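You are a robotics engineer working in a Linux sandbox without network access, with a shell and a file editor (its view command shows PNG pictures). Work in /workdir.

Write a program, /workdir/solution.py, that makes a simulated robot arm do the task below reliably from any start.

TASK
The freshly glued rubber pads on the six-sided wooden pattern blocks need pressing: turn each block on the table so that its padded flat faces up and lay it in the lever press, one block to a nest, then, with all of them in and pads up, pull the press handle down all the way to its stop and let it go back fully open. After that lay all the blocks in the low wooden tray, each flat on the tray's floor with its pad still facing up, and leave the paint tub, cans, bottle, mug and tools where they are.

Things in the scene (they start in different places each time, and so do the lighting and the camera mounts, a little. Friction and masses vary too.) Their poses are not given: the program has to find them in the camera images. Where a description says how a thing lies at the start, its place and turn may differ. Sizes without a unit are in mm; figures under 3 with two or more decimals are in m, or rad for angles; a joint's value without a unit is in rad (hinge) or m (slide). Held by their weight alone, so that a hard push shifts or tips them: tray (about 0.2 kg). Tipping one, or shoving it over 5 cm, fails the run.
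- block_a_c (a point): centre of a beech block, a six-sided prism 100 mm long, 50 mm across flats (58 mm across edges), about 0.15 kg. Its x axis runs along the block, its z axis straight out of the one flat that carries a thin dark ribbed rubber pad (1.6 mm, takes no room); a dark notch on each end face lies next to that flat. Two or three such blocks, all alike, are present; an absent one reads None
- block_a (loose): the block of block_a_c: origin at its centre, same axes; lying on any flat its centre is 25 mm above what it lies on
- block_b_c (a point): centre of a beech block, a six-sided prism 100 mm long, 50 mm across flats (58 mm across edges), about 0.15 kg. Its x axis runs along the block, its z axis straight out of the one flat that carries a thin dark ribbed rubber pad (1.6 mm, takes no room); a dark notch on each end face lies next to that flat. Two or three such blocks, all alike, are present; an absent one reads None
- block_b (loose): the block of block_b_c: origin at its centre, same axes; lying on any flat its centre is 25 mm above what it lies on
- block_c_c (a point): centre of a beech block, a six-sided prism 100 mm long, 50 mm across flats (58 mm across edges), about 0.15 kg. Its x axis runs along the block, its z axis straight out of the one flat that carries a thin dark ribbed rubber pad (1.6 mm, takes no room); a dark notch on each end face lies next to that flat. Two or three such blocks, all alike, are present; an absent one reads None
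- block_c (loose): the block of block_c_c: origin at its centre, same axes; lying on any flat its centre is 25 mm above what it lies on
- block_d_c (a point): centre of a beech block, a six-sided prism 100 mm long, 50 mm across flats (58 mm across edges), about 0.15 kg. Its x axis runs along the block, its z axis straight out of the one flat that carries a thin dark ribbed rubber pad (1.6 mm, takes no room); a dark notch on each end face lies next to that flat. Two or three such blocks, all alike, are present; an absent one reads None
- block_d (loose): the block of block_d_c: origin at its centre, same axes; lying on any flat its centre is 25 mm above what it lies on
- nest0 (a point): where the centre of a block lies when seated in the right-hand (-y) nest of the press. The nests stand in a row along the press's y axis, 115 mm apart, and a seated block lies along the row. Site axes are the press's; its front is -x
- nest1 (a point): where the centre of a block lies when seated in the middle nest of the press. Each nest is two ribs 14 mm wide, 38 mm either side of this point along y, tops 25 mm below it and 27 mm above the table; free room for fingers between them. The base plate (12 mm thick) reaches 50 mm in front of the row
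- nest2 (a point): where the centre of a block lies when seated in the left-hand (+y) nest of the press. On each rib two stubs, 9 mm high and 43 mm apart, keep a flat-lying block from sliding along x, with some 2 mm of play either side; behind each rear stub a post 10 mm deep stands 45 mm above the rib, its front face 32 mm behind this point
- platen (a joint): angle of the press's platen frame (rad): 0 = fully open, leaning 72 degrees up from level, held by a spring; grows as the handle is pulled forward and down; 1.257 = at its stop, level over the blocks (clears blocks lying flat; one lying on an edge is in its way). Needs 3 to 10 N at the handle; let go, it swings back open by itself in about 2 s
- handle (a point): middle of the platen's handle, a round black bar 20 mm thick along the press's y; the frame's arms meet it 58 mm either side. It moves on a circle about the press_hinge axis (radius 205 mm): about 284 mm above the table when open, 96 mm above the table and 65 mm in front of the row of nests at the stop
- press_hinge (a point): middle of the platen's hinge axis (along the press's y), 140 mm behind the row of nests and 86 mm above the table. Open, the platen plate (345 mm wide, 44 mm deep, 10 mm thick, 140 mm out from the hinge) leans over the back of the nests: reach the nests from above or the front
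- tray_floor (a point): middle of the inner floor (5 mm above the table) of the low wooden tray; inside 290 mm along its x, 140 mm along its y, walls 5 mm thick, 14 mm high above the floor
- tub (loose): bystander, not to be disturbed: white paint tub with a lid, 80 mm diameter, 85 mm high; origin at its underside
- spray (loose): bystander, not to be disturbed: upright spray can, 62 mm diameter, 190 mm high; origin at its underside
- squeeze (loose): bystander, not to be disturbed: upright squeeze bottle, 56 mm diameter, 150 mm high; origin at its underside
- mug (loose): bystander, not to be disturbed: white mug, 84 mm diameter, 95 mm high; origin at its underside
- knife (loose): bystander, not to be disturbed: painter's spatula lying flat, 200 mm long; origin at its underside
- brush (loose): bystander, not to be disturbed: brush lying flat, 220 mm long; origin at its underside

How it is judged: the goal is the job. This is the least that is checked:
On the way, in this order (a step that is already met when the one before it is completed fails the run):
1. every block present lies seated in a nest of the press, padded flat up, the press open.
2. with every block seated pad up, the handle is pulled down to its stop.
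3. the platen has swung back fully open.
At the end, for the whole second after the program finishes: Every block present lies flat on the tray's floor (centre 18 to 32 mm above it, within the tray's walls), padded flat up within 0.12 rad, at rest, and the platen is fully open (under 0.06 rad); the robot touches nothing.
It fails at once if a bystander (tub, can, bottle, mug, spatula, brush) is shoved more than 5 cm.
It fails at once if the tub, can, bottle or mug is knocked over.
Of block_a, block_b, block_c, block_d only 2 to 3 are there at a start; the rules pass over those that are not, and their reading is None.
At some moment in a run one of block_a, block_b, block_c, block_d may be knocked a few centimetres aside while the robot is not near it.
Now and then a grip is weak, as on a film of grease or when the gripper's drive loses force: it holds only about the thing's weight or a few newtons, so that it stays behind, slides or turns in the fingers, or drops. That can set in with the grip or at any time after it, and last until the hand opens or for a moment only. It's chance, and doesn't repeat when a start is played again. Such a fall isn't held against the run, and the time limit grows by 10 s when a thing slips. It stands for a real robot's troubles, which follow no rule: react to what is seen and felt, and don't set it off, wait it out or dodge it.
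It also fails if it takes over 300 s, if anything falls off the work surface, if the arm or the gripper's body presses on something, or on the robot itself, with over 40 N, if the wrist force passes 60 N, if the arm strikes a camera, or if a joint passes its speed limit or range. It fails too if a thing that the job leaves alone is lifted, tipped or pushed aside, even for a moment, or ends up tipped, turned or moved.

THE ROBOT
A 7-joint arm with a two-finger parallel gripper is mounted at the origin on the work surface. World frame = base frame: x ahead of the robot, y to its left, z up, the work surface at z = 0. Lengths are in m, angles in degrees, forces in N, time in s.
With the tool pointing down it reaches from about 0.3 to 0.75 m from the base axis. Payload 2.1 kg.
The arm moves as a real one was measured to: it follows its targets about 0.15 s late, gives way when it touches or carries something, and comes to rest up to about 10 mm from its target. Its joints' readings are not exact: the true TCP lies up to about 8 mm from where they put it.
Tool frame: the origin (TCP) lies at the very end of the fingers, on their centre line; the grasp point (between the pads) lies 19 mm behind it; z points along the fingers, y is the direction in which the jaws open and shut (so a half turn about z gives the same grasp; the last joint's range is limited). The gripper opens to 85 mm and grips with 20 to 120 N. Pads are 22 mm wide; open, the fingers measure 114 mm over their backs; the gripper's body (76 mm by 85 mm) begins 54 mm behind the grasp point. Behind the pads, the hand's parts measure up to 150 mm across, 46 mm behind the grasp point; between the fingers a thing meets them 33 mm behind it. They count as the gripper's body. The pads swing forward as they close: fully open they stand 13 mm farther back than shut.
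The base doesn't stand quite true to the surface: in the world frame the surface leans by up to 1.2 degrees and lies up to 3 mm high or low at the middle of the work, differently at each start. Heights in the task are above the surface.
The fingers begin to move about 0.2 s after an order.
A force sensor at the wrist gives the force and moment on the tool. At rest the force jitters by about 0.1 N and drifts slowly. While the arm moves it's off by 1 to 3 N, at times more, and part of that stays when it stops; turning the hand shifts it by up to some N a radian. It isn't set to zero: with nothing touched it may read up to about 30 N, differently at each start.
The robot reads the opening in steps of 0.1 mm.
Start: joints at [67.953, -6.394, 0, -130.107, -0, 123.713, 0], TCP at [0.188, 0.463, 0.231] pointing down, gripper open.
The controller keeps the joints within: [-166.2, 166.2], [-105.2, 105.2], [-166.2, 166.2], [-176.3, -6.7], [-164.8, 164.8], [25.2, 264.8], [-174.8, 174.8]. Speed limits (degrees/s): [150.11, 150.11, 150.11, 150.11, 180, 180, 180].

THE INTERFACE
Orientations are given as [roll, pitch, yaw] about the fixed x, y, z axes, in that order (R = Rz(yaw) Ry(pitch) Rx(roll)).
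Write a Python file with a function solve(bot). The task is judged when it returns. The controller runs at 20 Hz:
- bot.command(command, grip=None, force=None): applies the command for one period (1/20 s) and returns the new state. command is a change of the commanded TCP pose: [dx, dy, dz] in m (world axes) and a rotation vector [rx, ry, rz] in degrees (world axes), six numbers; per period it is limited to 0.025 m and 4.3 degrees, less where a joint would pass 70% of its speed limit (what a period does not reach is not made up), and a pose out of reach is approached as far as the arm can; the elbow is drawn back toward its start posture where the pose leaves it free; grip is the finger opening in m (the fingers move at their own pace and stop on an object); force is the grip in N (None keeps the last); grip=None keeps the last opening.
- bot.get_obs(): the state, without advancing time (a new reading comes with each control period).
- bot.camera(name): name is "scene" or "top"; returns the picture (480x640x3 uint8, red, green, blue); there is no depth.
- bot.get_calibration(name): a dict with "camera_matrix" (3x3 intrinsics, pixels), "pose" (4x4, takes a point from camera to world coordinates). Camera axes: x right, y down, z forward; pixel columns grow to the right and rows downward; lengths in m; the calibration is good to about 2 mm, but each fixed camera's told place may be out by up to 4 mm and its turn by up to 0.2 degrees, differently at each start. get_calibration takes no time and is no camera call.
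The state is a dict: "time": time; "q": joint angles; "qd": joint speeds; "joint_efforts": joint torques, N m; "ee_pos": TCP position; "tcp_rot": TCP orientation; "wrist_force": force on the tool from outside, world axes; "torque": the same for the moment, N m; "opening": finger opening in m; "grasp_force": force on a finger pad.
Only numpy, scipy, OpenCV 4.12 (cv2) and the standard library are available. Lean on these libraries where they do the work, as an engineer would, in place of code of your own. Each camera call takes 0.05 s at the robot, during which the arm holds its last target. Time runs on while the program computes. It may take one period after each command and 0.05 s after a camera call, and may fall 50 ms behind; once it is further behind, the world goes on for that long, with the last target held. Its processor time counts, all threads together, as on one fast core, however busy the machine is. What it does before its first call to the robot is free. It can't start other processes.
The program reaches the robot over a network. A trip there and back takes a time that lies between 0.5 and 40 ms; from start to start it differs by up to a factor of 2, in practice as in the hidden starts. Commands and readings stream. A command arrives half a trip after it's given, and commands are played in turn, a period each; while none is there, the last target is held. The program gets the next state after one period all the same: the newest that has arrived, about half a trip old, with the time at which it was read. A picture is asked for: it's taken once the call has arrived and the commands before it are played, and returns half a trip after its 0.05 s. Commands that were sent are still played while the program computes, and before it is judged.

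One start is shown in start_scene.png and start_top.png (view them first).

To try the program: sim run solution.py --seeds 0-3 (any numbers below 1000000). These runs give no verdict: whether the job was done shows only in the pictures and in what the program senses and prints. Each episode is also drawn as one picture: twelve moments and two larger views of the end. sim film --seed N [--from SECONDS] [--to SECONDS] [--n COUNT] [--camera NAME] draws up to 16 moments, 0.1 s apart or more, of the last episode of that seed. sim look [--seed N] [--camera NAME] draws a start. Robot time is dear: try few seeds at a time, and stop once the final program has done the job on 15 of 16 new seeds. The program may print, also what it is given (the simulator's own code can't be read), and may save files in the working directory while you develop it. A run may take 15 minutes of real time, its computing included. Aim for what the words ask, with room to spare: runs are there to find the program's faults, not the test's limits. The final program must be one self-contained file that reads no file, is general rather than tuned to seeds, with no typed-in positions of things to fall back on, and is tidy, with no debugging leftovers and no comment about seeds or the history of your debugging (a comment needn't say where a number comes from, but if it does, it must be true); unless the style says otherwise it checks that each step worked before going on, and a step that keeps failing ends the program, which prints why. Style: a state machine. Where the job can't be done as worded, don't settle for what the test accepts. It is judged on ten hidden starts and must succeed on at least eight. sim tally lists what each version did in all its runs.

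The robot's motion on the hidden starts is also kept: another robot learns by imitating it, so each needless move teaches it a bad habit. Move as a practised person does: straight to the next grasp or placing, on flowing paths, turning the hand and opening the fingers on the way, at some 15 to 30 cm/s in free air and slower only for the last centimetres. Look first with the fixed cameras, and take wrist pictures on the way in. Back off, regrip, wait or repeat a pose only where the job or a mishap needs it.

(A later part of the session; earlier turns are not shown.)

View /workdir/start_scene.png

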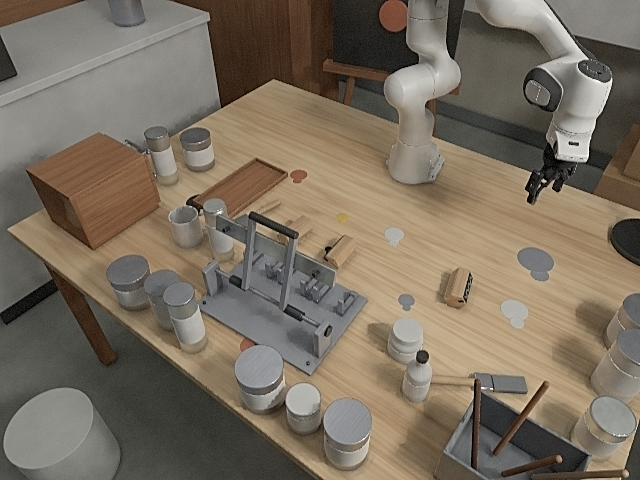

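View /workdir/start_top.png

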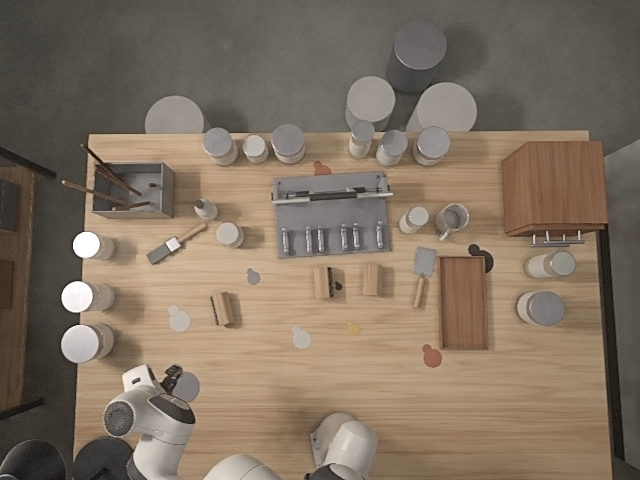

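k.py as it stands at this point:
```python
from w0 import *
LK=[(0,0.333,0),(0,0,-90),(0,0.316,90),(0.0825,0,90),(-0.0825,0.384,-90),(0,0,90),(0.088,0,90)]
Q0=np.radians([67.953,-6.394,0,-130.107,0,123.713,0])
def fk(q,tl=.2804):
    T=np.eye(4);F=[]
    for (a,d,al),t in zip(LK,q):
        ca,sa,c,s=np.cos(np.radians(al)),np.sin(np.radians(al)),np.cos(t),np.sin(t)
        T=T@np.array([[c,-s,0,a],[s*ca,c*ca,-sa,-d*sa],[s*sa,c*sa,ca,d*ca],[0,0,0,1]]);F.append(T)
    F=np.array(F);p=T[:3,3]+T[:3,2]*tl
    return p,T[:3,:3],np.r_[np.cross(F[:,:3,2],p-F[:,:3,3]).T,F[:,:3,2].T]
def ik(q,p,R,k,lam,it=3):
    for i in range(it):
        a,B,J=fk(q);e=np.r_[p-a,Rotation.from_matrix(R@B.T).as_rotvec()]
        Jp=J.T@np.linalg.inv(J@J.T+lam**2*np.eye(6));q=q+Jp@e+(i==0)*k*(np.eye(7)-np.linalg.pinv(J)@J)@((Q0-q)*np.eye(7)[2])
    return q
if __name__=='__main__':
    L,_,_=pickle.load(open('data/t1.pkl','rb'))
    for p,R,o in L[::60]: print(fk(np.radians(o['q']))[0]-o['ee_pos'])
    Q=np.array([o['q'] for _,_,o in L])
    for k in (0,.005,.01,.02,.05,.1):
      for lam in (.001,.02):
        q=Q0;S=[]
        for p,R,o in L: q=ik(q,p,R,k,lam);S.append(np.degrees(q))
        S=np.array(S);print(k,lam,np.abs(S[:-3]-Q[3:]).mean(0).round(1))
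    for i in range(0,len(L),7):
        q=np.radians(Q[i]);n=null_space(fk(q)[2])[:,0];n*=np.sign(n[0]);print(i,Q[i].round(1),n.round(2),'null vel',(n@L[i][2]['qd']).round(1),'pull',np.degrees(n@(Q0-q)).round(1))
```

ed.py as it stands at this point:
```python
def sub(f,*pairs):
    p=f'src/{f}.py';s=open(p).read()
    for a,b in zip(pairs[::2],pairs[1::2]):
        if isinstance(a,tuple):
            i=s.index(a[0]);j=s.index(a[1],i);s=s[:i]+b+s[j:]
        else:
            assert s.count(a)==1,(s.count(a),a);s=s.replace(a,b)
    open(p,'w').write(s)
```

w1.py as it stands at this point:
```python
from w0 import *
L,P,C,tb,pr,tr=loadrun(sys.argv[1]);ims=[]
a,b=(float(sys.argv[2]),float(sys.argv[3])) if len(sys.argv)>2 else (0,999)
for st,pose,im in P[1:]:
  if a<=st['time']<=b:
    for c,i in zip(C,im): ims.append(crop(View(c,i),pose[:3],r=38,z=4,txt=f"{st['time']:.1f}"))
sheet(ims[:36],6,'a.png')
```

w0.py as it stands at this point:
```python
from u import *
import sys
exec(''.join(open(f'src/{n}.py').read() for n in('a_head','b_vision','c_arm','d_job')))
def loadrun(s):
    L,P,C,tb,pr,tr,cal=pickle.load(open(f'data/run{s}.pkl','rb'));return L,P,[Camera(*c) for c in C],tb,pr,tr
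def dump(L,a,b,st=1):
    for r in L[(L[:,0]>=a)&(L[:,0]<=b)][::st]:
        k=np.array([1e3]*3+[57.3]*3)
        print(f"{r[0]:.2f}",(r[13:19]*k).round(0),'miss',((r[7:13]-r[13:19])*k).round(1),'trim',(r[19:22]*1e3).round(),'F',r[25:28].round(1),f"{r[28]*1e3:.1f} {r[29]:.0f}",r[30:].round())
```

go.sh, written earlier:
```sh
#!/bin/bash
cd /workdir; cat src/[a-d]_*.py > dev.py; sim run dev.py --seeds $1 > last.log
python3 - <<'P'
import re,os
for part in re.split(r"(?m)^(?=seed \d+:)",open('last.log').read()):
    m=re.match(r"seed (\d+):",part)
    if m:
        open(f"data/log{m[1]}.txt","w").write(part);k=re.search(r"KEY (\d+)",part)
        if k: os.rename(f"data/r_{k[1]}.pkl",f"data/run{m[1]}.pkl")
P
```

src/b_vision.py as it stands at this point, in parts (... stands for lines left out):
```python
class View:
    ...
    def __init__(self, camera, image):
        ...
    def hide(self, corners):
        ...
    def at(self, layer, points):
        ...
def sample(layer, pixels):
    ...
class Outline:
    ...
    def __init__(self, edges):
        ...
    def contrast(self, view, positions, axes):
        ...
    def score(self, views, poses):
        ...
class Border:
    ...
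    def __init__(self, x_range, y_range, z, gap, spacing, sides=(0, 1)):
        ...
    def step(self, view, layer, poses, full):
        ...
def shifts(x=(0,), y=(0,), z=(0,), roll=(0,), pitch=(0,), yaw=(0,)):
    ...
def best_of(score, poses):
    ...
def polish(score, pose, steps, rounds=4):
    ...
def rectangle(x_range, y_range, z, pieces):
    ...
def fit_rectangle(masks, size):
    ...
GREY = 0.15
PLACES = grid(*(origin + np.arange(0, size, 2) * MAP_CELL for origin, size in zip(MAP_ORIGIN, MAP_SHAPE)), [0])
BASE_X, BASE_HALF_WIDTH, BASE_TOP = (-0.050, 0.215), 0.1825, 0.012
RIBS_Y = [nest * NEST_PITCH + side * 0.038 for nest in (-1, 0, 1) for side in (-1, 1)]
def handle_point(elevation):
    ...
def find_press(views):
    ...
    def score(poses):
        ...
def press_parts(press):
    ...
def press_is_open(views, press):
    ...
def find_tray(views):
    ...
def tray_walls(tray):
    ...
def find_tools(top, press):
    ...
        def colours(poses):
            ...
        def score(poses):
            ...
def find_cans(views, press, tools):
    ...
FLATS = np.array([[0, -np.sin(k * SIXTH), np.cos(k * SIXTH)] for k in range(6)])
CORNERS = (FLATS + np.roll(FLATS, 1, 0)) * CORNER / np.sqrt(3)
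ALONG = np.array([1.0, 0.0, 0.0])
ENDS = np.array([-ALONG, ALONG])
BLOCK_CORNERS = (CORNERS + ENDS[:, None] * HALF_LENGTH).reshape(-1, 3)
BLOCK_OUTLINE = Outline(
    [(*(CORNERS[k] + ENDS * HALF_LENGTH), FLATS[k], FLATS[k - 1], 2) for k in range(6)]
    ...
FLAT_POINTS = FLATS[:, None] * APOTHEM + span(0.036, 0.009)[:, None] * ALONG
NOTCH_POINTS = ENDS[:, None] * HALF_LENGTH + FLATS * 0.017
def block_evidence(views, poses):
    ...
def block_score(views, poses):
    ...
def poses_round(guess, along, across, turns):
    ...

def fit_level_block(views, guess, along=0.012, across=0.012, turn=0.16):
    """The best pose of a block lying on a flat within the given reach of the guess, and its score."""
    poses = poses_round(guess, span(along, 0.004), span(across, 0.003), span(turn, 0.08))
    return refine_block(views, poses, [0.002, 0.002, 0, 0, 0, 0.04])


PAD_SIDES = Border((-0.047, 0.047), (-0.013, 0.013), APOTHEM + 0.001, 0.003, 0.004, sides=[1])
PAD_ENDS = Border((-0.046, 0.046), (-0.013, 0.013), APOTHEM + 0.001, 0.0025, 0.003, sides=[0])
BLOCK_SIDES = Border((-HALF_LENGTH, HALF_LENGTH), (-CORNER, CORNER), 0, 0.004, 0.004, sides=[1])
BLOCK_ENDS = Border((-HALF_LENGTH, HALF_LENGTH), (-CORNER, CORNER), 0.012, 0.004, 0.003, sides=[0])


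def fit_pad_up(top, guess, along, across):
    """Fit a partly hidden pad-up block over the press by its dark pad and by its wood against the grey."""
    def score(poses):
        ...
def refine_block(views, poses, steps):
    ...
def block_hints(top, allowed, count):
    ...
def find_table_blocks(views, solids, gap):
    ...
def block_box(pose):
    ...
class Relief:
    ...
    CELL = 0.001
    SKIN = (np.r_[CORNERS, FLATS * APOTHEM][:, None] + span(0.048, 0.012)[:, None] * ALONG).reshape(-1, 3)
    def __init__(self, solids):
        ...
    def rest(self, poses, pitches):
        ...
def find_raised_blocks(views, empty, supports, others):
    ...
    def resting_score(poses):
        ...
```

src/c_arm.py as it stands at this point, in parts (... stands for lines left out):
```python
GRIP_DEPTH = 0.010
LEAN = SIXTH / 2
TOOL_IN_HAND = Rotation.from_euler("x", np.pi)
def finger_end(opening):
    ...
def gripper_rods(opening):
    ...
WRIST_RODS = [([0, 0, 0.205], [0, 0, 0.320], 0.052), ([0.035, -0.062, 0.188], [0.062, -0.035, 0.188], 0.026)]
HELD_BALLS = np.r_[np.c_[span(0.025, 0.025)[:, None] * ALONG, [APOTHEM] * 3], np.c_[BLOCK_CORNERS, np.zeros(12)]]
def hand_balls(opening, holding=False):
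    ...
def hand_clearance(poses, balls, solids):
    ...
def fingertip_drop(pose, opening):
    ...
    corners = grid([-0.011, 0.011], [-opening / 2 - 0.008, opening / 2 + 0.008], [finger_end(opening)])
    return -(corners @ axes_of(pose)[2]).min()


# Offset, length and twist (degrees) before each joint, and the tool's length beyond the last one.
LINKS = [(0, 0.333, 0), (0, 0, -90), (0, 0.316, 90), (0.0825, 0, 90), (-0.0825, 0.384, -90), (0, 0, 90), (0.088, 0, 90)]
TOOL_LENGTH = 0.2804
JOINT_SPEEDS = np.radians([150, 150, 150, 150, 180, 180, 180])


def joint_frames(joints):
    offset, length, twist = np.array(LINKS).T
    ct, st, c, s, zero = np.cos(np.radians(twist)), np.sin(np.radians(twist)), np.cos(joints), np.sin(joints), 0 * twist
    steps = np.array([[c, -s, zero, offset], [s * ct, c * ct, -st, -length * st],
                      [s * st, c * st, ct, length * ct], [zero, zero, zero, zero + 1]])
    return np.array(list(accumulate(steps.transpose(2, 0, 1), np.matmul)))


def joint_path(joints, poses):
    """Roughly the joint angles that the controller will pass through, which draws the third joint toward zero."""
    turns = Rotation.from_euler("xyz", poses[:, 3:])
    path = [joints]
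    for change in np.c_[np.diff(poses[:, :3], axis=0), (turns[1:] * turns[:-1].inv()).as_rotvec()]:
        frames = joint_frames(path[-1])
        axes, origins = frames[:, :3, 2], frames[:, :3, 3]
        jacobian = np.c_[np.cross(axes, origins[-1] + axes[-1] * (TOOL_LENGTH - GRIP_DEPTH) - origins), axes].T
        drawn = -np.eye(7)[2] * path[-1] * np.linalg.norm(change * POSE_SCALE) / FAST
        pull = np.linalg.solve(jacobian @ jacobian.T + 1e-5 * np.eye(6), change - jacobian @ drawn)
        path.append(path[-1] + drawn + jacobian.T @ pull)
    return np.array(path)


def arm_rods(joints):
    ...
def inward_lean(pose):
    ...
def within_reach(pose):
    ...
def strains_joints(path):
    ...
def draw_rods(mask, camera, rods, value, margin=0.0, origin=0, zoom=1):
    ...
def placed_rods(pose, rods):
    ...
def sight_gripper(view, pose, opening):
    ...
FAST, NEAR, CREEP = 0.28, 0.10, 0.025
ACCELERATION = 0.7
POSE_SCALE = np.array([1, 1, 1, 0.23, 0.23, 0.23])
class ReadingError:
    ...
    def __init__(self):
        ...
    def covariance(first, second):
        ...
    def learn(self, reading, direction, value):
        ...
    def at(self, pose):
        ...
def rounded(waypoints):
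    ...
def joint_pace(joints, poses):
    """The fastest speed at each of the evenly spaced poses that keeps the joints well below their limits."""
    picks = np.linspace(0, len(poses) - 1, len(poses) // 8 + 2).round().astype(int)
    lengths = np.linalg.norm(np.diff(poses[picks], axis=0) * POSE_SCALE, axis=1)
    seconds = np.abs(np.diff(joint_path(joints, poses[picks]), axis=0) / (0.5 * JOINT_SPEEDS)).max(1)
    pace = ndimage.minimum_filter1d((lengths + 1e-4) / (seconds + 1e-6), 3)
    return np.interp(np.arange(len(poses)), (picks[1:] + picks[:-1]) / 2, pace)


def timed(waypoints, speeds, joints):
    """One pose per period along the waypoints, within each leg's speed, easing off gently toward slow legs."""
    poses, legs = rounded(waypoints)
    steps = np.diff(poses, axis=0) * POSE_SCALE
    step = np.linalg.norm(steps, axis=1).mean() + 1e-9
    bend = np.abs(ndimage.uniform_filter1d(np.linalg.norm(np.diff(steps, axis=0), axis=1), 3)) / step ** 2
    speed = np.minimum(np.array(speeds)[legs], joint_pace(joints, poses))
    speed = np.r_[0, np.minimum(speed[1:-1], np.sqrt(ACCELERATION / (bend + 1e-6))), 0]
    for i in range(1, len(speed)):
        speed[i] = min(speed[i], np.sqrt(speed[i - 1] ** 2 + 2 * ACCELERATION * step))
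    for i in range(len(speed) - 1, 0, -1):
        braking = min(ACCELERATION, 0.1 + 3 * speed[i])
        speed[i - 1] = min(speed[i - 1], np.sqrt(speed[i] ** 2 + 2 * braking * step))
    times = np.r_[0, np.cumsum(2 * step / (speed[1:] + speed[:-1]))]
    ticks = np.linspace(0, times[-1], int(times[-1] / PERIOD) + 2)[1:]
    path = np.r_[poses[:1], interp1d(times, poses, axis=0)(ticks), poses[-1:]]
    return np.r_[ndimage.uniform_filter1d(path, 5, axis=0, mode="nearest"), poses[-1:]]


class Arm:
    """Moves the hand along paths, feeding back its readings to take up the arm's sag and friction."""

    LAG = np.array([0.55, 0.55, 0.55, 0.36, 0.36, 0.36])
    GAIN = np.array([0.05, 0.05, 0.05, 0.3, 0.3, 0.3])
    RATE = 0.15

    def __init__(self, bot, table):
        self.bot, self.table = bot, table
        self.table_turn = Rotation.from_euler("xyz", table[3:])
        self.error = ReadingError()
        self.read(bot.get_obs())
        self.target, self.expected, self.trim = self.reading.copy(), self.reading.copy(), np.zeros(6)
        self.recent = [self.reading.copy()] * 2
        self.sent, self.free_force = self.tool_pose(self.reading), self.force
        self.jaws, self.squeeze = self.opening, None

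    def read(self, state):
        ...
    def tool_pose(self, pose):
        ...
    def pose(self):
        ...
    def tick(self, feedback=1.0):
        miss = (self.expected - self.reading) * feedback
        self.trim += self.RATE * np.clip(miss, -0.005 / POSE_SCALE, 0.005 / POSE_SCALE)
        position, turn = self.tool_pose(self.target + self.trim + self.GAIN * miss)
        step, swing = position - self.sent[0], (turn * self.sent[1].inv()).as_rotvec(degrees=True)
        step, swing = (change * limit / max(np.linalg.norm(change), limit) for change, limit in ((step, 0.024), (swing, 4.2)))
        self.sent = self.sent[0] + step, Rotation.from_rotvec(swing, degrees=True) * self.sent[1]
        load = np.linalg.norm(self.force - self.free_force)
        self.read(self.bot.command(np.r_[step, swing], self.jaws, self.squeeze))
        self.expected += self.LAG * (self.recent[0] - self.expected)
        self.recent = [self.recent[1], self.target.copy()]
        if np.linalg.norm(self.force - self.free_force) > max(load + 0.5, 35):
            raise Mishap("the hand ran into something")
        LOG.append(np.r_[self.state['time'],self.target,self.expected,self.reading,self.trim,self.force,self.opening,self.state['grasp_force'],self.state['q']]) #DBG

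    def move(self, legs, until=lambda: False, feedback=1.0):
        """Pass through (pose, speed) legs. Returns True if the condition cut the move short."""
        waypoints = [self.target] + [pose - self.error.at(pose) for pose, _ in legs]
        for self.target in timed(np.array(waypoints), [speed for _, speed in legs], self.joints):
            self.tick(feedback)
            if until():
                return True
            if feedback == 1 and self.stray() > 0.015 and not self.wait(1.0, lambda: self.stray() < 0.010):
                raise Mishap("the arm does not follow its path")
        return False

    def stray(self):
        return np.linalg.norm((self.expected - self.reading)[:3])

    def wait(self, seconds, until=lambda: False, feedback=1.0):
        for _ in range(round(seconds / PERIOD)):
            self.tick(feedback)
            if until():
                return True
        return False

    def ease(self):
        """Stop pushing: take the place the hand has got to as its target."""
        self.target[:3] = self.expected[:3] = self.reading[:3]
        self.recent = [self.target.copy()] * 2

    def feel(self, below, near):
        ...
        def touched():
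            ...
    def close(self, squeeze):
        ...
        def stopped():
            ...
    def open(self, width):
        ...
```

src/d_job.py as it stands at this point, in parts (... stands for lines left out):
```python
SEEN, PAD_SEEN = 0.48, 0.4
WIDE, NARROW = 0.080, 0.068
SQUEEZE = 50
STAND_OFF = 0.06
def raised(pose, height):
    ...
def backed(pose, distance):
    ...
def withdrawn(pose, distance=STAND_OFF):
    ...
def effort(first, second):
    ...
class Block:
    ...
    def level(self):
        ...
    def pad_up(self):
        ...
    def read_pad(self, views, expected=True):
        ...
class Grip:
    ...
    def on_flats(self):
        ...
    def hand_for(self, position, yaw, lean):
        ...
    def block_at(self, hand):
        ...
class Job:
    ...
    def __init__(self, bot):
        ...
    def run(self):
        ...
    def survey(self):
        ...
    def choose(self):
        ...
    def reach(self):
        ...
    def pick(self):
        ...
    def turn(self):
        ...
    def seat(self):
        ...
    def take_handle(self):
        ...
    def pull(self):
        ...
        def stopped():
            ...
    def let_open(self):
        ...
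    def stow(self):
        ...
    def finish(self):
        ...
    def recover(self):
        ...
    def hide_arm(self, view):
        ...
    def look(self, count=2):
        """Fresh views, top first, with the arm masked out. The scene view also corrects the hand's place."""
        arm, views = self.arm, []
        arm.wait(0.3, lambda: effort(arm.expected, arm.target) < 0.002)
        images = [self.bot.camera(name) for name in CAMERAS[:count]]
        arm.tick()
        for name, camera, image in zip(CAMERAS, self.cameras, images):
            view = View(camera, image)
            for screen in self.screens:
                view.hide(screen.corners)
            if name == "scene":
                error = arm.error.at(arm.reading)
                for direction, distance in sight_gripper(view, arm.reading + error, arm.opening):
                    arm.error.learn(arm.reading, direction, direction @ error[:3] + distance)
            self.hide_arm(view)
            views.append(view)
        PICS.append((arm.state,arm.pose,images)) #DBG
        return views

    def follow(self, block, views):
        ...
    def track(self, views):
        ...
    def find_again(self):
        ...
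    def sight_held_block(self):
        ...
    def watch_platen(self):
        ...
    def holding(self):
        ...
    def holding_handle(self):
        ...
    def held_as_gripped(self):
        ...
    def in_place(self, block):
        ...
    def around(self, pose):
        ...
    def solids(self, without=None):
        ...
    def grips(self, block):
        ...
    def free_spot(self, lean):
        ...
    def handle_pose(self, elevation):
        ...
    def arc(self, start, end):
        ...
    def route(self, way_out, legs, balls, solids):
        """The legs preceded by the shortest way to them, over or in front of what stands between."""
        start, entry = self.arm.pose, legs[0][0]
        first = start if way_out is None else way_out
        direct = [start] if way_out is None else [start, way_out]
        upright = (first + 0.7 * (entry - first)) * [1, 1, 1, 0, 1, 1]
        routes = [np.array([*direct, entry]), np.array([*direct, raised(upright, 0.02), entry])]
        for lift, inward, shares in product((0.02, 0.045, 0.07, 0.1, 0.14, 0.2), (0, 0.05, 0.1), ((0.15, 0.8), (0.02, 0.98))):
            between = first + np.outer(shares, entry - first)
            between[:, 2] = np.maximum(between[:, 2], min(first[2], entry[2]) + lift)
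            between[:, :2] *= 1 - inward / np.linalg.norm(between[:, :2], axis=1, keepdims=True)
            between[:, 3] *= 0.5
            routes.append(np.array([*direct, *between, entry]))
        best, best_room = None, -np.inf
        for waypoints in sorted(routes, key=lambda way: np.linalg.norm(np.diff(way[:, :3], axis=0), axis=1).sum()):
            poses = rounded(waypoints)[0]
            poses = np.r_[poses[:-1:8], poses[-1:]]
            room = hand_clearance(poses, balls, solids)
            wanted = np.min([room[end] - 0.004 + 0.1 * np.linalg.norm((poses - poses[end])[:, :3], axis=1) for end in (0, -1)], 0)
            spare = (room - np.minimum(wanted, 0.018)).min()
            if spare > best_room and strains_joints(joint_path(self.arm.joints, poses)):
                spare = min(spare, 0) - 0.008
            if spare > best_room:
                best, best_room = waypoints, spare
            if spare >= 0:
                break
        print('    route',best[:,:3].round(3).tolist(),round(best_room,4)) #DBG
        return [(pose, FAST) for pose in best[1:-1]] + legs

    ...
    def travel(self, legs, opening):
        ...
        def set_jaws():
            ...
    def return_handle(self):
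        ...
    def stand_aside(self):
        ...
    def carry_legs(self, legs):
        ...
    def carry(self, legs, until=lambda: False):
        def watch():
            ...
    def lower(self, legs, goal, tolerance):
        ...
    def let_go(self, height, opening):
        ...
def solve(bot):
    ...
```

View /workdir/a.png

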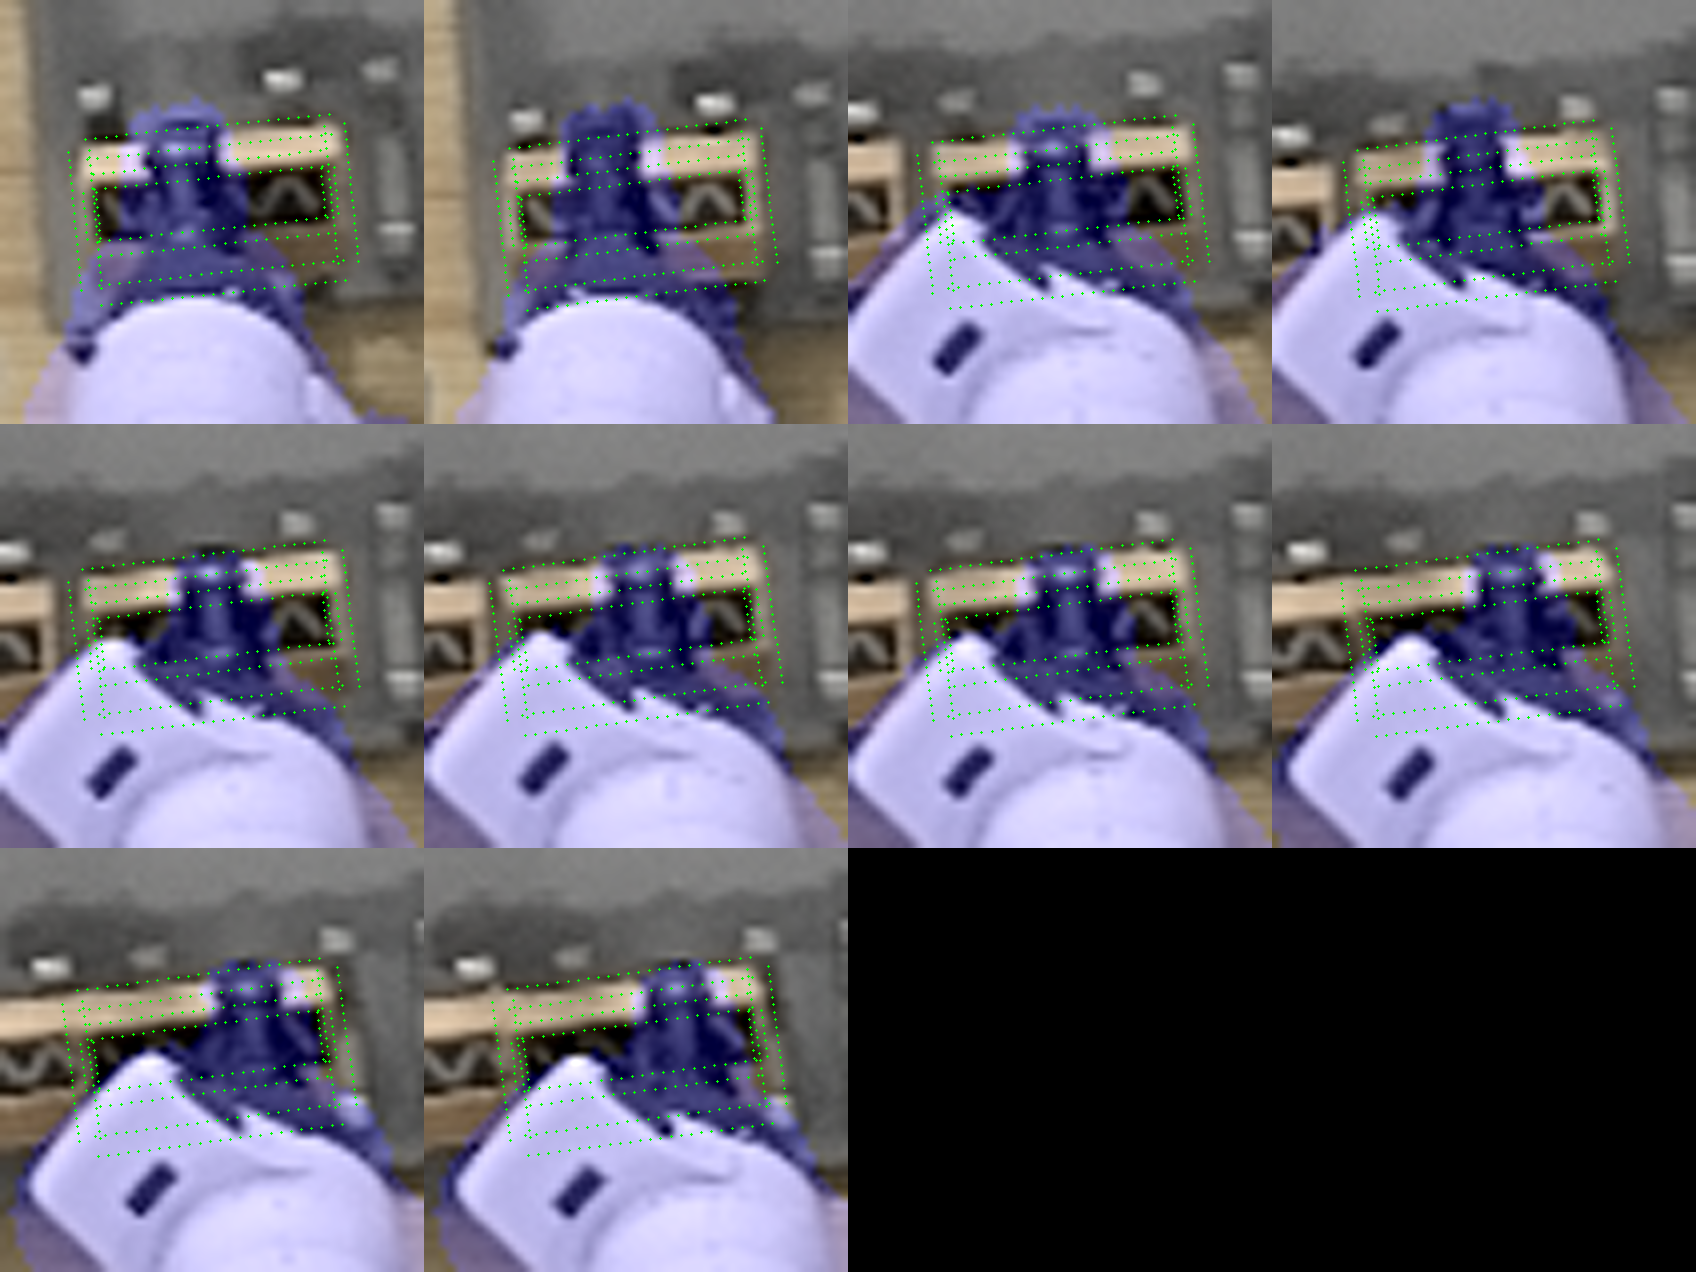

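```bash
cd /workdir; cp data/run1.pkl data/runfit.pkl; cat > f1.py <<'E'
from k import *
L=loadrun('fit')[0];q=np.radians(L[:,30:]);G=np.array([.05]*3+[.3]*3)
miss=np.r_[np.zeros((1,6)),(L[:,7:13]-L[:,13:19])[:-1]];cmd=L[:,1:7]+L[:,19:25]+G*miss;x=L[:,13:19]
Js=np.array([fk(a,.2704)[2] for a in q]);qd=np.gradient(q,axis=0)*20;qdd=np.gradient(qd,axis=0)*20
ok=ndimage.minimum_filter1d((np.r_[.05,np.diff(L[:,0])]<.06).astype(int),5)>0
for d in(0,1):
    c=np.roll(cmd,d,0);e=np.c_[(c-x)[:,:3],(Rotation.from_euler('xyz',c[:,3:])*Rotation.from_euler('xyz',x[:,3:]).inv()).as_rotvec()]
    for v in(.01,.03):
      S=np.tanh(qd/v)
      def m1(p):return np.einsum('nij,nj->ni',Js,p[:7]*S+p[7:14]*qd+p[14:21]*qdd)
      def m2(p):
        Kx=np.array([p[21]]*3+[p[22]]*3);K=np.diag([40,30,50,25,35,25,10.])+np.einsum('nij,i,nik->njk',Js,Kx,Js)
        return np.einsum('nij,nj->ni',Js,np.linalg.solve(K,(p[:7]*S+p[7:14]*qd+p[14:21]*qdd)[...,None])[...,0])+np.einsum('nij,nj->ni',Js,qd)*np.repeat(p[23:25],3)
      for m,p0 in((m1,np.zeros(21)),(m2,np.r_[np.zeros(21),750,15,0,0])):
        f=least_squares(lambda p:((m(p)-e)*POSE_SCALE)[ok].ravel()*1e3,p0,loss='soft_l1',x_scale='jac')
        print(d,v,m.__name__,f.fun.reshape(-1,6).std(0).round(2),f.x.round(4))
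    v=np.einsum('nij,nj->ni',Js,qd);a=(v*e)[ok].sum(0)/(v*v)[ok].sum(0);print('lag only',a.round(3),(((e-a*v)*POSE_SCALE)[ok].std(0)*1e3).round(2))
L,P,C,tb,pr,tr=loadrun('fit');st,pose,im=[p for p in P if abs(p[0]['time']-42.3)<.1][0];v=View(C[0],im[0]);p,s=fit_pad_up(v,pose_at(to_world(pr,[0,.115,.052]),pr[5]+np.pi/2),.01,.01);print(s,to_local(pr,p[:3]))
for w in(.0105,.011,.0115,.012,.0125,.013,.0135):print(w,polish(lambda P:Border((-.047,.047),(-w,w),.026,.003,.004,[1]).step(v,v.light,P,.8),p,[.001,.001,0,0,0,.01])[1])
for w in(.043,.044,.045,.046,.047):print(w,polish(lambda P:Border((-w,w),(-.012,.012),.026,.0025,.003,[0]).step(v,v.light,P,.8),p,[.001,.001,0,0,0,.01])[1])
E
OMP_NUM_THREADS=1 python3 f1.py
```

```text
0 0.01 m1 [4.84 3.16 5.63 2.83 2.87 1.86] [0.002  0.0024 0.0005 0.0026 0.0147 0.0101 0.0171 0.1267 0.1597 0.1402 0.1708 0.1841 0.186  0.1879 0.0103 0.0113 0.008  0.0131 0.0075 0.0119 0.01  ]
0 0.01 m2 [3.51 2.71 4.21 2.49 2.58 2.  ] [ 0.1584  0.347   0.1172  0.3382  0.5801  0.5225  0.1891  5.0113  4.7346  6.9067  4.9786  4.8997  4.5166  1.4619  0.6824  0.6439  0.693   0.6063  0.2298  0.3246  0.0878 69.2018 -0.2961  0.0393
  0.0324]
0 0.03 m1 [4.82 3.18 5.64 2.88 2.91 1.89] [0.0019 0.0026 0.     0.0031 0.017  0.0103 0.0192 0.1282 0.1593 0.143  0.1695 0.1811 0.1855 0.1862 0.0106 0.0114 0.0082 0.0133 0.0077 0.012  0.0102]
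0 0.03 m2 [3.53 2.72 4.27 2.6  2.61 2.01] [ 0.164   0.3697  0.0835  0.4138  0.6711  0.5168  0.2137  5.2526  4.8258  7.2908  4.8054  4.9212  4.6295  1.4874  0.6833  0.6339  0.693   0.5959  0.2416  0.3297  0.0901 64.4283 -0.3213  0.0343
  0.0266]
lag only [0.18  0.102 0.148 0.221 0.217 0.214] [6.89 4.3  6.14 3.38 3.87 3.16]
1 0.01 m1 [11.58 11.42  6.55  2.54  4.03  3.35] [0.0016 0.0019 0.0007 0.0024 0.0147 0.0104 0.0164 0.0843 0.1223 0.096  0.1333 0.1366 0.1444 0.1414 0.0074 0.0075 0.0055 0.0083 0.0023 0.0068 0.0042]
1 0.01 m2 [11.15 11.34  5.46  2.16  3.84  3.45] [ 0.1328  0.2994  0.1205  0.3248  0.5944  0.5293  0.1842  4.554   4.8483  6.4663  4.793   4.6941  4.3219  1.408   0.4575  0.4528  0.4394  0.3803  0.0465  0.1557  0.0297 68.167  -0.1952  0.0028
 -0.0069]
1 0.03 m1 [11.58 11.44  6.56  2.6   4.06  3.36] [0.0014 0.0021 0.0002 0.0026 0.0168 0.0108 0.0183 0.086  0.1221 0.0984 0.1329 0.1339 0.1437 0.1399 0.0076 0.0077 0.0057 0.0085 0.0024 0.0069 0.0043]
1 0.03 m2 [11.15 11.35  5.52  2.28  3.86  3.45] [ 0.1214  0.3075  0.0722  0.3789  0.6808  0.5224  0.2065  5.0373  5.0662  7.1266  4.7701  4.8785  4.5416  1.4786  0.4557  0.4378  0.434   0.3644  0.0552  0.1583  0.0315 60.6989 -0.2066 -0.0058
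 -0.0168]
lag only [0.138 0.063 0.113 0.175 0.174 0.166] [12.34 11.71  6.48  2.99  4.49  3.66]
0.50661147 [0.0056137  0.11291464 0.052     ]
0.0105 0.7268226
0.011 0.7434462
0.0115 0.73827064
0.012 0.7100738
0.0125 0.6607397
0.013 0.5907152
0.0135 0.5020821
0.043 0.51780736
0.044 0.6622807
0.045 0.7032433
0.046 0.6460581
0.047 0.4729074
```

```bash
cd /workdir; cat > f2.py <<'E'
from k import *
def prep(name):
    L=loadrun(name)[0];q=np.radians(L[:,30:37]);G=np.array([.05]*3+[.3]*3)
    miss=np.r_[np.zeros((1,6)),(L[:,7:13]-L[:,13:19])[:-1]];c=L[:,1:7]+L[:,19:25]+G*miss;x=L[:,13:19]
    Js=np.array([fk(a,.2704)[2] for a in q]);qd=np.gradient(q,axis=0)*20;qdd=np.gradient(qd,axis=0)*20
    ok=ndimage.minimum_filter1d(((np.r_[.05,np.diff(L[:,0])]<.06)&(np.linalg.norm(L[:,25:28]-np.median(L[:,25:28],0),axis=1)<4)).astype(int),5)>0
    e=np.c_[(c-x)[:,:3],(Rotation.from_euler('xyz',c[:,3:])*Rotation.from_euler('xyz',x[:,3:]).inv()).as_rotvec()]
    return q,qd,qdd,Js,ok,e
q,qd,qdd,Js,ok,e=prep('fit')
hp=lambda a:a-ndimage.uniform_filter1d(a,41,axis=0)
def dahl(w):
    s=np.zeros_like(q)
    for i in range(1,len(q)):s[i]=np.clip(s[i-1]+(q[i]-q[i-1])/w,-1,1)
    return s
for nm,F in(('vel',[qd]),('vel acc',[qd,qdd]),('tanh',[qd,qdd,np.tanh(qd/.01)]),('tanh3',[qd,qdd,np.tanh(qd/.003)]),('dahl.2',[qd,qdd,dahl(.0002)]),('dahl1',[qd,qdd,dahl(.001)]),('dahl3',[qd,qdd,dahl(.003)])):
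    A=hp(np.concatenate([Js*f[:,None] for f in F],-1))*POSE_SCALE[:,None];b=hp(e)*POSE_SCALE
    p=np.linalg.lstsq(A[ok].reshape(-1,A.shape[-1]),b[ok].ravel(),rcond=None)[0];print(nm,((A@p-b)[ok].std(0)*1e3).round(2));print(p.reshape(-1,7).round(4))
v=hp(np.einsum('nij,nj->ni',Js,qd));b=hp(e);a=(v*b)[ok].sum(0)/(v*v)[ok].sum(0);print('lag only',a.round(3),(((b-a*v)*POSE_SCALE)[ok].std(0)*1e3).round(2))
E
python3 f2.py
```

```text
vel [4.61 3.69 5.43 2.8  2.72 2.69]
[[0.1101 0.1324 0.1139 0.1526 0.1729 0.1745 0.1773]]
vel acc [3.67 2.42 3.49 2.08 2.28 1.6 ]
[[0.1135 0.1387 0.1181 0.1502 0.1798 0.1669 0.1787]
 [0.0125 0.0137 0.0105 0.0149 0.011  0.0136 0.0127]]
tanh [3.56 2.44 3.2  1.97 2.06 1.42]
[[0.11   0.1303 0.1173 0.1431 0.1753 0.1553 0.1758]
 [0.0118 0.013  0.0096 0.014  0.0104 0.0128 0.0121]
 [0.0013 0.0047 0.0011 0.0017 0.0089 0.0099 0.0117]]
tanh3 [3.56 2.41 3.21 1.94 2.04 1.42]
[[0.1102 0.1318 0.1179 0.1441 0.1755 0.1559 0.1758]
 [0.0118 0.013  0.0096 0.014  0.0104 0.0127 0.012 ]
 [0.0013 0.0042 0.0009 0.0014 0.0087 0.0098 0.0114]]
dahl.2 [3.67 2.44 3.38 2.06 2.27 1.52]
[[ 0.1139  0.1346  0.117   0.1464  0.1769  0.1619  0.1765]
 [ 0.0125  0.0134  0.0102  0.0146  0.0105  0.0133  0.0123]
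 [-0.0013  0.0021  0.0004  0.0007  0.0043  0.0037  0.0055]]
dahl1 [3.67 2.41 3.44 2.06 2.28 1.54]
[[ 0.1157  0.1358  0.1176  0.1478  0.1779  0.163   0.1774]
 [ 0.0126  0.0135  0.0104  0.0148  0.0106  0.0134  0.0125]
 [-0.0022  0.0015  0.0002  0.0004  0.0027  0.0032  0.003 ]]
dahl3 [3.67 2.4  3.47 2.07 2.28 1.55]
[[ 0.1174  0.1368  0.1198  0.1478  0.1787  0.1643  0.178 ]
 [ 0.0124  0.0137  0.0103  0.015   0.0108  0.0136  0.0127]
 [-0.0027  0.0009 -0.0005  0.0006  0.0017  0.002   0.0017]]
lag only [0.157 0.089 0.126 0.176 0.185 0.196] [5.15 3.78 5.39 2.76 3.05 2.8 ]
```

```bash
cd /workdir; python3 - <<'E'
from ed import sub
sub('b_vision',"Border((-0.047, 0.047), (-0.013, 0.013)","Border((-0.045, 0.045), (-0.011, 0.011)","Border((-0.046, 0.046), (-0.013, 0.013)","Border((-0.045, 0.045), (-0.011, 0.011)")
sub('c_arm',"    path = [joints]\n","    path, jacobians = [joints], []\n","    return np.array(path)\n","        jacobians.append(jacobian)\n    return np.array(path), np.array(jacobians + jacobians[-1:])\n",
'"""Roughly the joint angles that the controller will pass through, which draws the third joint toward zero."""','"""Joint angles and Jacobians along the poses, for a controller that draws the third joint toward zero."""',
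"np.diff(joint_path(joints, poses[picks]), axis=0)","np.diff(joint_path(joints, poses[picks])[0], axis=0)",
("    path = np.r_[poses[:1]","    def __init__(self, bot"),'''    path = np.pad(interp1d(times, poses, axis=0)(np.r_[0, ticks]), ((2, 3), (0, 0)), mode="edge")
    return ndimage.gaussian_filter1d(path, 2.0, axis=0, mode="nearest", radius=3)


def lead(joints, poses):
    """What to add to each pose of a timed path to offset the joints' lag, inertia and friction."""
    path, jacobians = joint_path(joints, poses)
    speed = np.gradient(np.pad(path, ((2, 2), (0, 0)), mode="edge"), PERIOD, axis=0)
    ahead = JOINT_LAG * speed + JOINT_INERTIA * np.gradient(speed, PERIOD, axis=0) + JOINT_FRICTION * np.tanh(speed / 0.02)
    twist = np.einsum("nij,nj->ni", jacobians, ndimage.gaussian_filter1d(ahead, 0.8, axis=0)[2:-2])
    turn = Rotation.from_rotvec(twist[:, 3:]) * Rotation.from_euler("xyz", poses[:, 3:])
    return np.c_[twist[:, :3], wrap(turn.as_euler("xyz") - poses[:, 3:])]


class Arm:
    """Moves the hand along paths, feeding back its readings to take up the arm's sag."""

    GAIN = np.array([0.05, 0.05, 0.05, 0.3, 0.3, 0.3])
    RATE = 0.15

''',
"JOINT_SPEEDS = np.radians([150, 150, 150, 150, 180, 180, 180])\n","""JOINT_SPEEDS = np.radians([150, 150, 150, 150, 180, 180, 180])
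# How far a joint trails its target per unit of speed, per unit of acceleration, and whenever it moves.
JOINT_LAG = np.array([0.11, 0.13, 0.117, 0.143, 0.175, 0.155, 0.176])
JOINT_INERTIA = 0.011
JOINT_FRICTION = np.array([0.0013, 0.0045, 0.001, 0.002, 0.009, 0.010, 0.012])
""",
("        self.target, self.expected, self.trim =","        self.sent, self.free"),"        self.target, self.trim, self.miss = self.reading.copy(), np.zeros(6), np.zeros(6)\n",
("    def tick","        step, swing = position"),'''    def tick(self, feedback=1.0, ahead=0.0):
        miss = feedback * np.clip(self.miss, -0.006 / POSE_SCALE, 0.006 / POSE_SCALE)
        self.trim += self.RATE * miss
        position, turn = self.tool_pose(self.target + ahead + self.trim + self.GAIN * miss)
''',
("        self.expected += ","        if np.linalg.norm(self.force - self.free"),"        self.miss = wrap(self.target - self.reading)\n",
"self.target,self.expected,self.reading","self.target+ahead,self.target,self.reading",
("        for self.target in timed","            if until()"),'''        poses = timed(np.array(waypoints), [speed for _, speed in legs], self.joints)
        for self.target, ahead in zip(poses, lead(self.joints, poses)):
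            self.tick(feedback, ahead)
''',
"np.linalg.norm((self.expected - self.reading)[:3])","np.linalg.norm(self.miss[:3])",
("        self.target[:3] = self.expected","    def feel"),"        self.target[:3], self.miss[:3] = self.reading[:3], 0\n\n",
"self.stray() > 0.015","self.stray() > 0.018")
sub('d_job',"arm.wait(0.3, lambda: effort(arm.expected, arm.target) < 0.002)","arm.tick()","joint_path(self.arm.joints, poses))","joint_path(self.arm.joints, poses)[0])")
E
./go.sh 1; cat last.log | cut -c1-170; python3 w1.py 1
cat > pl.py <<'E'
from w0 import *
L=loadrun(sys.argv[1])[0];im=np.full((1200,1900,3),255,np.uint8);e=L[:,7:13]-L[:,13:19];T=L[:,0]*1900/L[-1,0]
sp=np.linalg.norm(np.gradient(L[:,13:16],L[:,0],axis=0),axis=1)
for i,(n,y) in enumerate([('ex 2mm',e[:,0]*7000),('ey',e[:,1]*7000),('ez',e[:,2]*7000),('rot 1deg',np.linalg.norm(e[:,3:],axis=1)*57*14),('F 5N',np.linalg.norm(L[:,25:28]-L[0,25:28],axis=1)*2.8),('speed .07',sp*200),('z',L[:,15]*250),('open',L[:,28]*800)]):
    y0=90+150*i;cv2.line(im,(0,y0),(1900,y0),(0,0,0));cv2.putText(im,n,(0,y0+35),0,.5,(255,0,0))
    for d in(-14,14):cv2.line(im,(0,y0+d),(1900,y0+d),(200,200,200))
    cv2.polylines(im,[np.c_[T,y0-y].astype(np.int32)],False,(0,0,255))
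for t in range(0,int(L[-1,0]),5):cv2.putText(im,str(t),(int(t*1900/L[-1,0]),1195),0,.5,(0,0,0))
cv2.imwrite('b.png',im)
E
python3 pl.py 1
```

View /workdir/b.png

```text
seed 1: stopped at 79.95 s: the program stopped with an error, or used up its computing time (79.95 s, 0.88 s of it while the program computed)
  peaks (forces smoothed over 0.04 s; joint_speed as a share of its limit): {'wrist_N': 19.38, 'joint_speed': 0.54}
  printed:
    Traceback (most recent call last):
      File "/workdir/dev.py", line 1541, in solve
        pickle.dump((np.array(LOG),PICS,[(c.matrix,c.axes,c.position) for c in job.cameras],job.arm.table,job.press,job.tray,0),open(f'/workdir/data/r_{k}.pkl','wb')) #DB
        ~~~~~~~~~~~^^^^^^^^^^^^^^^^^^^^^^^^^^^^^^^^^^^^^^^^^^^^^^^^^^^^^^^^^^^^^^^^^^^^^^^^^^^^^^^^^^^^^^^^^^^^^^^^^^^^^^^^^^^^^^^^^^^^^^^^^^^^^^^^^^^^^^^^^^^^^^^^^^^
    OSError: [Errno 27] File too large
    KEY 912113
    [0.78, 0.72, 0.18, 0.1] press [0.58  0.059 0.    0.    0.    0.066] tray [ 0.487 -0.357  0.     0.     0.    -0.005]
       block [0.394 0.412 0.025] [-120.    0.    1.]
       block [0.384 0.252 0.025] [ 60.   0. -10.]
      0.21 choose q=[  68.   -6.   -0. -130.    0.  124.    0.] trim=[0. 0. 0. 0. 0. 0.]
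        grip [0.394 0.412 0.025] [-30.   0.   1.] 0.08 pad -90 cost 0.72
      0.21 reach q=[  68.   -6.   -0. -130.    0.  124.    0.] trim=[0. 0. 0. 0. 0. 0.]
        route [[0.184, 0.464, 0.235], [0.394, 0.442, 0.077]] 0.0215
          learn [-0.12  0.99 -0.05] 0.3 was 0.0
          learn [-0.71 -0.05  0.71] -3.1 was 0.0
          follow 0 sight 24 0.78>0.75>0.75 d=[0.  1.5 0. ] k=0 press=[-161.9  365.9   25. ]
          follow 1 sight 28 0.72>0.72>0.72 d=[0.  0.  0.8] k=0 press=[-182.6  205.6   25. ]
      3.56 pick q=[ 62.  41.  -9. -87. -11. 102.  58.] trim=[ -0.   3.   1.  -3.   7. -11.]
          learn [0. 0. 1.] -4.0 was -2.1
        before close [-2.8 -0.1 -1.9  0.1  0.1 -0. ]
        closed 0.049077 52.717019906267524 [-1.8  1.   3.8  0.4 -0.2 -0. ]
      5.61 turn q=[ 61.  40.  -9. -96. -12. 111.  59.] trim=[  1.  -3.   4.   6. -18.   3.]
        route [[0.392, 0.413, 0.029], [0.392, 0.413, 0.045], [0.423, 0.396, 0.045]] 0.022
        lowered True [ 2.8  0.1 -1.3  0.6 -0.1 -0.4] 0.049077
          learn [-0.18  0.98 -0.08] 4.8 was 0.4
          learn [-0.73 -0.08  0.68] -1.9 was -2.7
          follow 0 sight 12 0.48>0.78>0.78 d=[ 0.   3.1 -0.5] k=0 press=[-131.7  351.5   25. ]
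          follow 1 unseen 4.1
      8.51 choose q=[  14.   27.   23. -126.   48.  154.  -24.] trim=[-0.  5.  1. 16. 11.  6.]
        grip [0.425 0.401 0.025] [-30.   0.  14.] 0.08 pad -30 cost 0.24
      8.51 pick q=[  14.   27.   23. -126.   48.  154.  -24.] trim=[-0.  5.  1. 16. 11.  6.]
          learn [0. 0. 1.] -4.1 was -3.9
        before close [-0.7  0.8 -1.5 -0.3  0.1  0. ]
        closed 0.049077 52.46916598174721 [ 3.2  1.8  3.9 -0.6 -0.3  0. ]
     11.51 seat q=[ 61.  40. -11. -98. -18. 116.  49.] trim=[  3.   1.   3. -22. -12.   2.]
        route [[0.428, 0.403, 0.029], [0.428, 0.403, 0.064], [0.41, 0.337, 0.109], [0.491, 0.2, 0.109], [0.565, 0.173, 0.094]] 0.004
        held 0.61 along 8.1 across -3.8 yaw -1.6
          learn [1.   0.07 0.  ] -4.3 was -0.5
        lowered True [ 1.1 -1.6  1.   0.1 -0.4 -0. ] 0.049077
          learn [-0.35  0.92 -0.16] 1.3 was 4.5
          learn [-0.73 -0.16  0.66] -3.0 was 0.8
          seated 0 0.56 press=[ -0.  112.9  52. ] yaw -0.7
          follow 1 sight 15 0.72>0.68>0.68 d=[-4.9 -3.4  1.5] k=0 press=[-187.7  202.5   25. ]
     16.32 choose q=[  42.   25.  -22. -139.    1.  189.  109.] trim=[ 8.  3. -0. 25. 12.  0.]
        grip [0.379 0.249 0.025] [30.  0. -8.] 0.08 pad 30 cost 0.68
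     16.32 reach q=[  42.   25.  -22. -139.    1.  189.  109.] trim=[ 8.  3. -0. 25. 12.  0.]
        route [[0.573, 0.178, 0.052], [0.541, 0.178, 0.108], [0.375, 0.219, 0.077]] 0.004
          learn [-0.31  0.94 -0.12] 4.4 was 3.2
          learn [-0.67 -0.12  0.73] -1.1 was -2.6
          seated 0 0.59 press=[ -0.4 112.9  52. ] yaw -0.2
          follow 1 sight 18 0.68>0.70>0.70 d=[-0.6 -0.6 -1.7] k=0 press=[-188.3  202.    25. ]
     19.82 pick q=[  24.   -1.    0. -154.   70.  153.  -31.] trim=[-1.  0.  6. 27.  2. -7.]
          learn [0. 0. 1.] -2.6 was -5.1
        before close [ 0.7  0.5 -2.5  0.1  0.1 -0.1]
        closed 0.049343000000000005 52.175977172737475 [ 4.   5.5  0.9  0.6 -0.4 -0. ]
     22.02 seat q=[  26.   12.    3. -147.   86.  156.  -44.] trim=[  3.   2.  -2. -14. -11.  -2.]
        route [[0.383, 0.254, 0.026], [0.383, 0.254, 0.061], [0.387, 0.25, 0.131], [0.57, 0.063, 0.131], [0.574, 0.059, 0.091]] 0.0013
        held 0.61 along -0.5 across 3.4 yaw -2.2
          learn [-1.   -0.07  0.  ] 5.1 was 1.6
        lowered True [ 1.4 -0.9  2.2 -0.2  0.4  0.2] 0.049343000000000005
          seated 0 0.56 press=[ -0.4 113.4  52. ] yaw 0.0
          follow 1 unseen 6.8
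     27.32 choose q=[  10.   22.   -4. -142.   -3.  193.  -85.] trim=[  8.   0.   1. -24.  -1.   1.]
     27.32 take_handle q=[  10.   22.   -4. -142.   -3.  193.  -85.] trim=[  8.   0.   1. -24.  -1.   1.]
        route [[0.583, 0.059, 0.057], [0.552, 0.057, 0.108], [0.504, 0.052, 0.248], [0.612, 0.06, 0.318], [0.664, 0.065, 0.323]] 0.0014
          learn [-0.52  0.83 -0.2 ] 6.7 was 2.4
          learn [-0.62 -0.2   0.76] -5.4 was -2.2
          follow 1 unseen 4.3
        handle 0.018221 [-2.9  0.1  0.9 -0.5  0.1 -0.1]
     34.15 pull q=[  7.  21.  -2. -88.   1. 110.  91.] trim=[ 1.  2.  3. 19. 19. 11.]
        stop True [ 0.1  0.1 -9.7  0.4  0.1  0.3] [-1.9  0.5  8.1  5.8 10.   7.2  8.8  7.4  6.1  6.1  7.8  6.8  5.3 15.9] 0.018221
    37.0 s, pull: the stop was not felt where it should be (the hand ended -10 mm from there)
     37.05 recover q=[   7.    9.   -1. -143.    0.  164.   92.] trim=[ -7.   1. -13. -14.  -3.   3.]
          learn [-0.53  0.83 -0.19] 6.7 was 6.3
          learn [-0.6  -0.19  0.78] -4.8 was -5.3
          follow 1 unseen 2.8
    47.5 s, recover: the platen is not fully open
     47.49 recover q=[  6.  19.  -1. -79.   0. 100.  92.] trim=[  2.  -0.   1.  -6.   4. -15.]
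          learn [-0.52  0.83 -0.19] 6.5 was 6.5
          learn [-0.6  -0.19  0.78] -5.0 was -5.0
          follow 1 unseen 2.8
    54.0 s, recover: the platen is not fully open
     53.98 recover q=[  6.  19.  -1. -79.   0. 100.  92.] trim=[  2.   0.   1.   2.  -2. -14.]
          learn [-0.52  0.83 -0.19] 6.4 was 6.5
          learn [-0.6  -0.19  0.78] -4.6 was -5.0
          follow 1 unseen 2.8
    60.5 s, recover: the platen is not fully open
     60.48 recover q=[  6.  19.  -1. -79.   0. 100.  92.] trim=[  3.  -1.   1.   9. -10. -14.]
          learn [-0.52  0.83 -0.19] 6.5 was 6.5
          learn [-0.6  -0.19  0.78] -4.9 was -4.9
          follow 1 unseen 2.8
    67.0 s, recover: the platen is not fully open
     66.97 recover q=[  6.  19.  -1. -79.   0. 100.  92.] trim=[  3.  -1.   2.  17. -15. -13.]
          learn [-0.52  0.83 -0.19] 6.5 was 6.5
          learn [-0.6  -0.19  0.78] -4.9 was -4.9
          follow 1 unseen 2.8
    73.5 s, recover: the platen is not fully open
     73.46 recover q=[  6.  19.  -1. -79.   0. 100.  92.] trim=[  3.  -1.   2.  24. -15. -13.]
          learn [-0.52  0.83 -0.19] 6.5 was 6.5
          learn [-0.6  -0.19  0.78] -4.9 was -4.9
          follow 1 unseen 2.8
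    80.0 s, recover: the platen is not fully open
    Stopped: recover keeps failing: the platen is not fully open
seed 1 drawn, picture: /workdir/pics/film_87_1.png
1 run
Traceback (most recent call last):
  File "/workdir/w1.py", line 2, in <module>
    L,P,C,tb,pr,tr=loadrun(sys.argv[1]);ims=[]
                   ~~~~~~~^^^^^^^^^^^^^
  File "/workdir/w0.py", line 5, in loadrun
    L,P,C,tb,pr,tr,cal=pickle.load(open(f'data/run{s}.pkl','rb'));return L,P,[Camera(*c) for c in C],tb,pr,tr
                       ~~~~~~~~~~~^^^^^^^^^^^^^^^^^^^^^^^^^^^^^^^
_pickle.UnpicklingError: pickle data was truncated
Traceback (most recent call last):
  File "/workdir/pl.py", line 2, in <module>
    L=loadrun(sys.argv[1])[0];im=np.full((1200,1900,3),255,np.uint8);e=L[:,7:13]-L[:,13:19];T=L[:,0]*1900/L[-1,0]
      ~~~~~~~^^^^^^^^^^^^^
  File "/workdir/w0.py", line 5, in loadrun
    L,P,C,tb,pr,tr,cal=pickle.load(open(f'data/run{s}.pkl','rb'));return L,P,[Camera(*c) for c in C],tb,pr,tr
                       ~~~~~~~~~~~^^^^^^^^^^^^^^^^^^^^^^^^^^^^^^^
_pickle.UnpicklingError: pickle data was truncated
```

```text
The path /workdir/b.png does not exist. Please provide a valid path.
```

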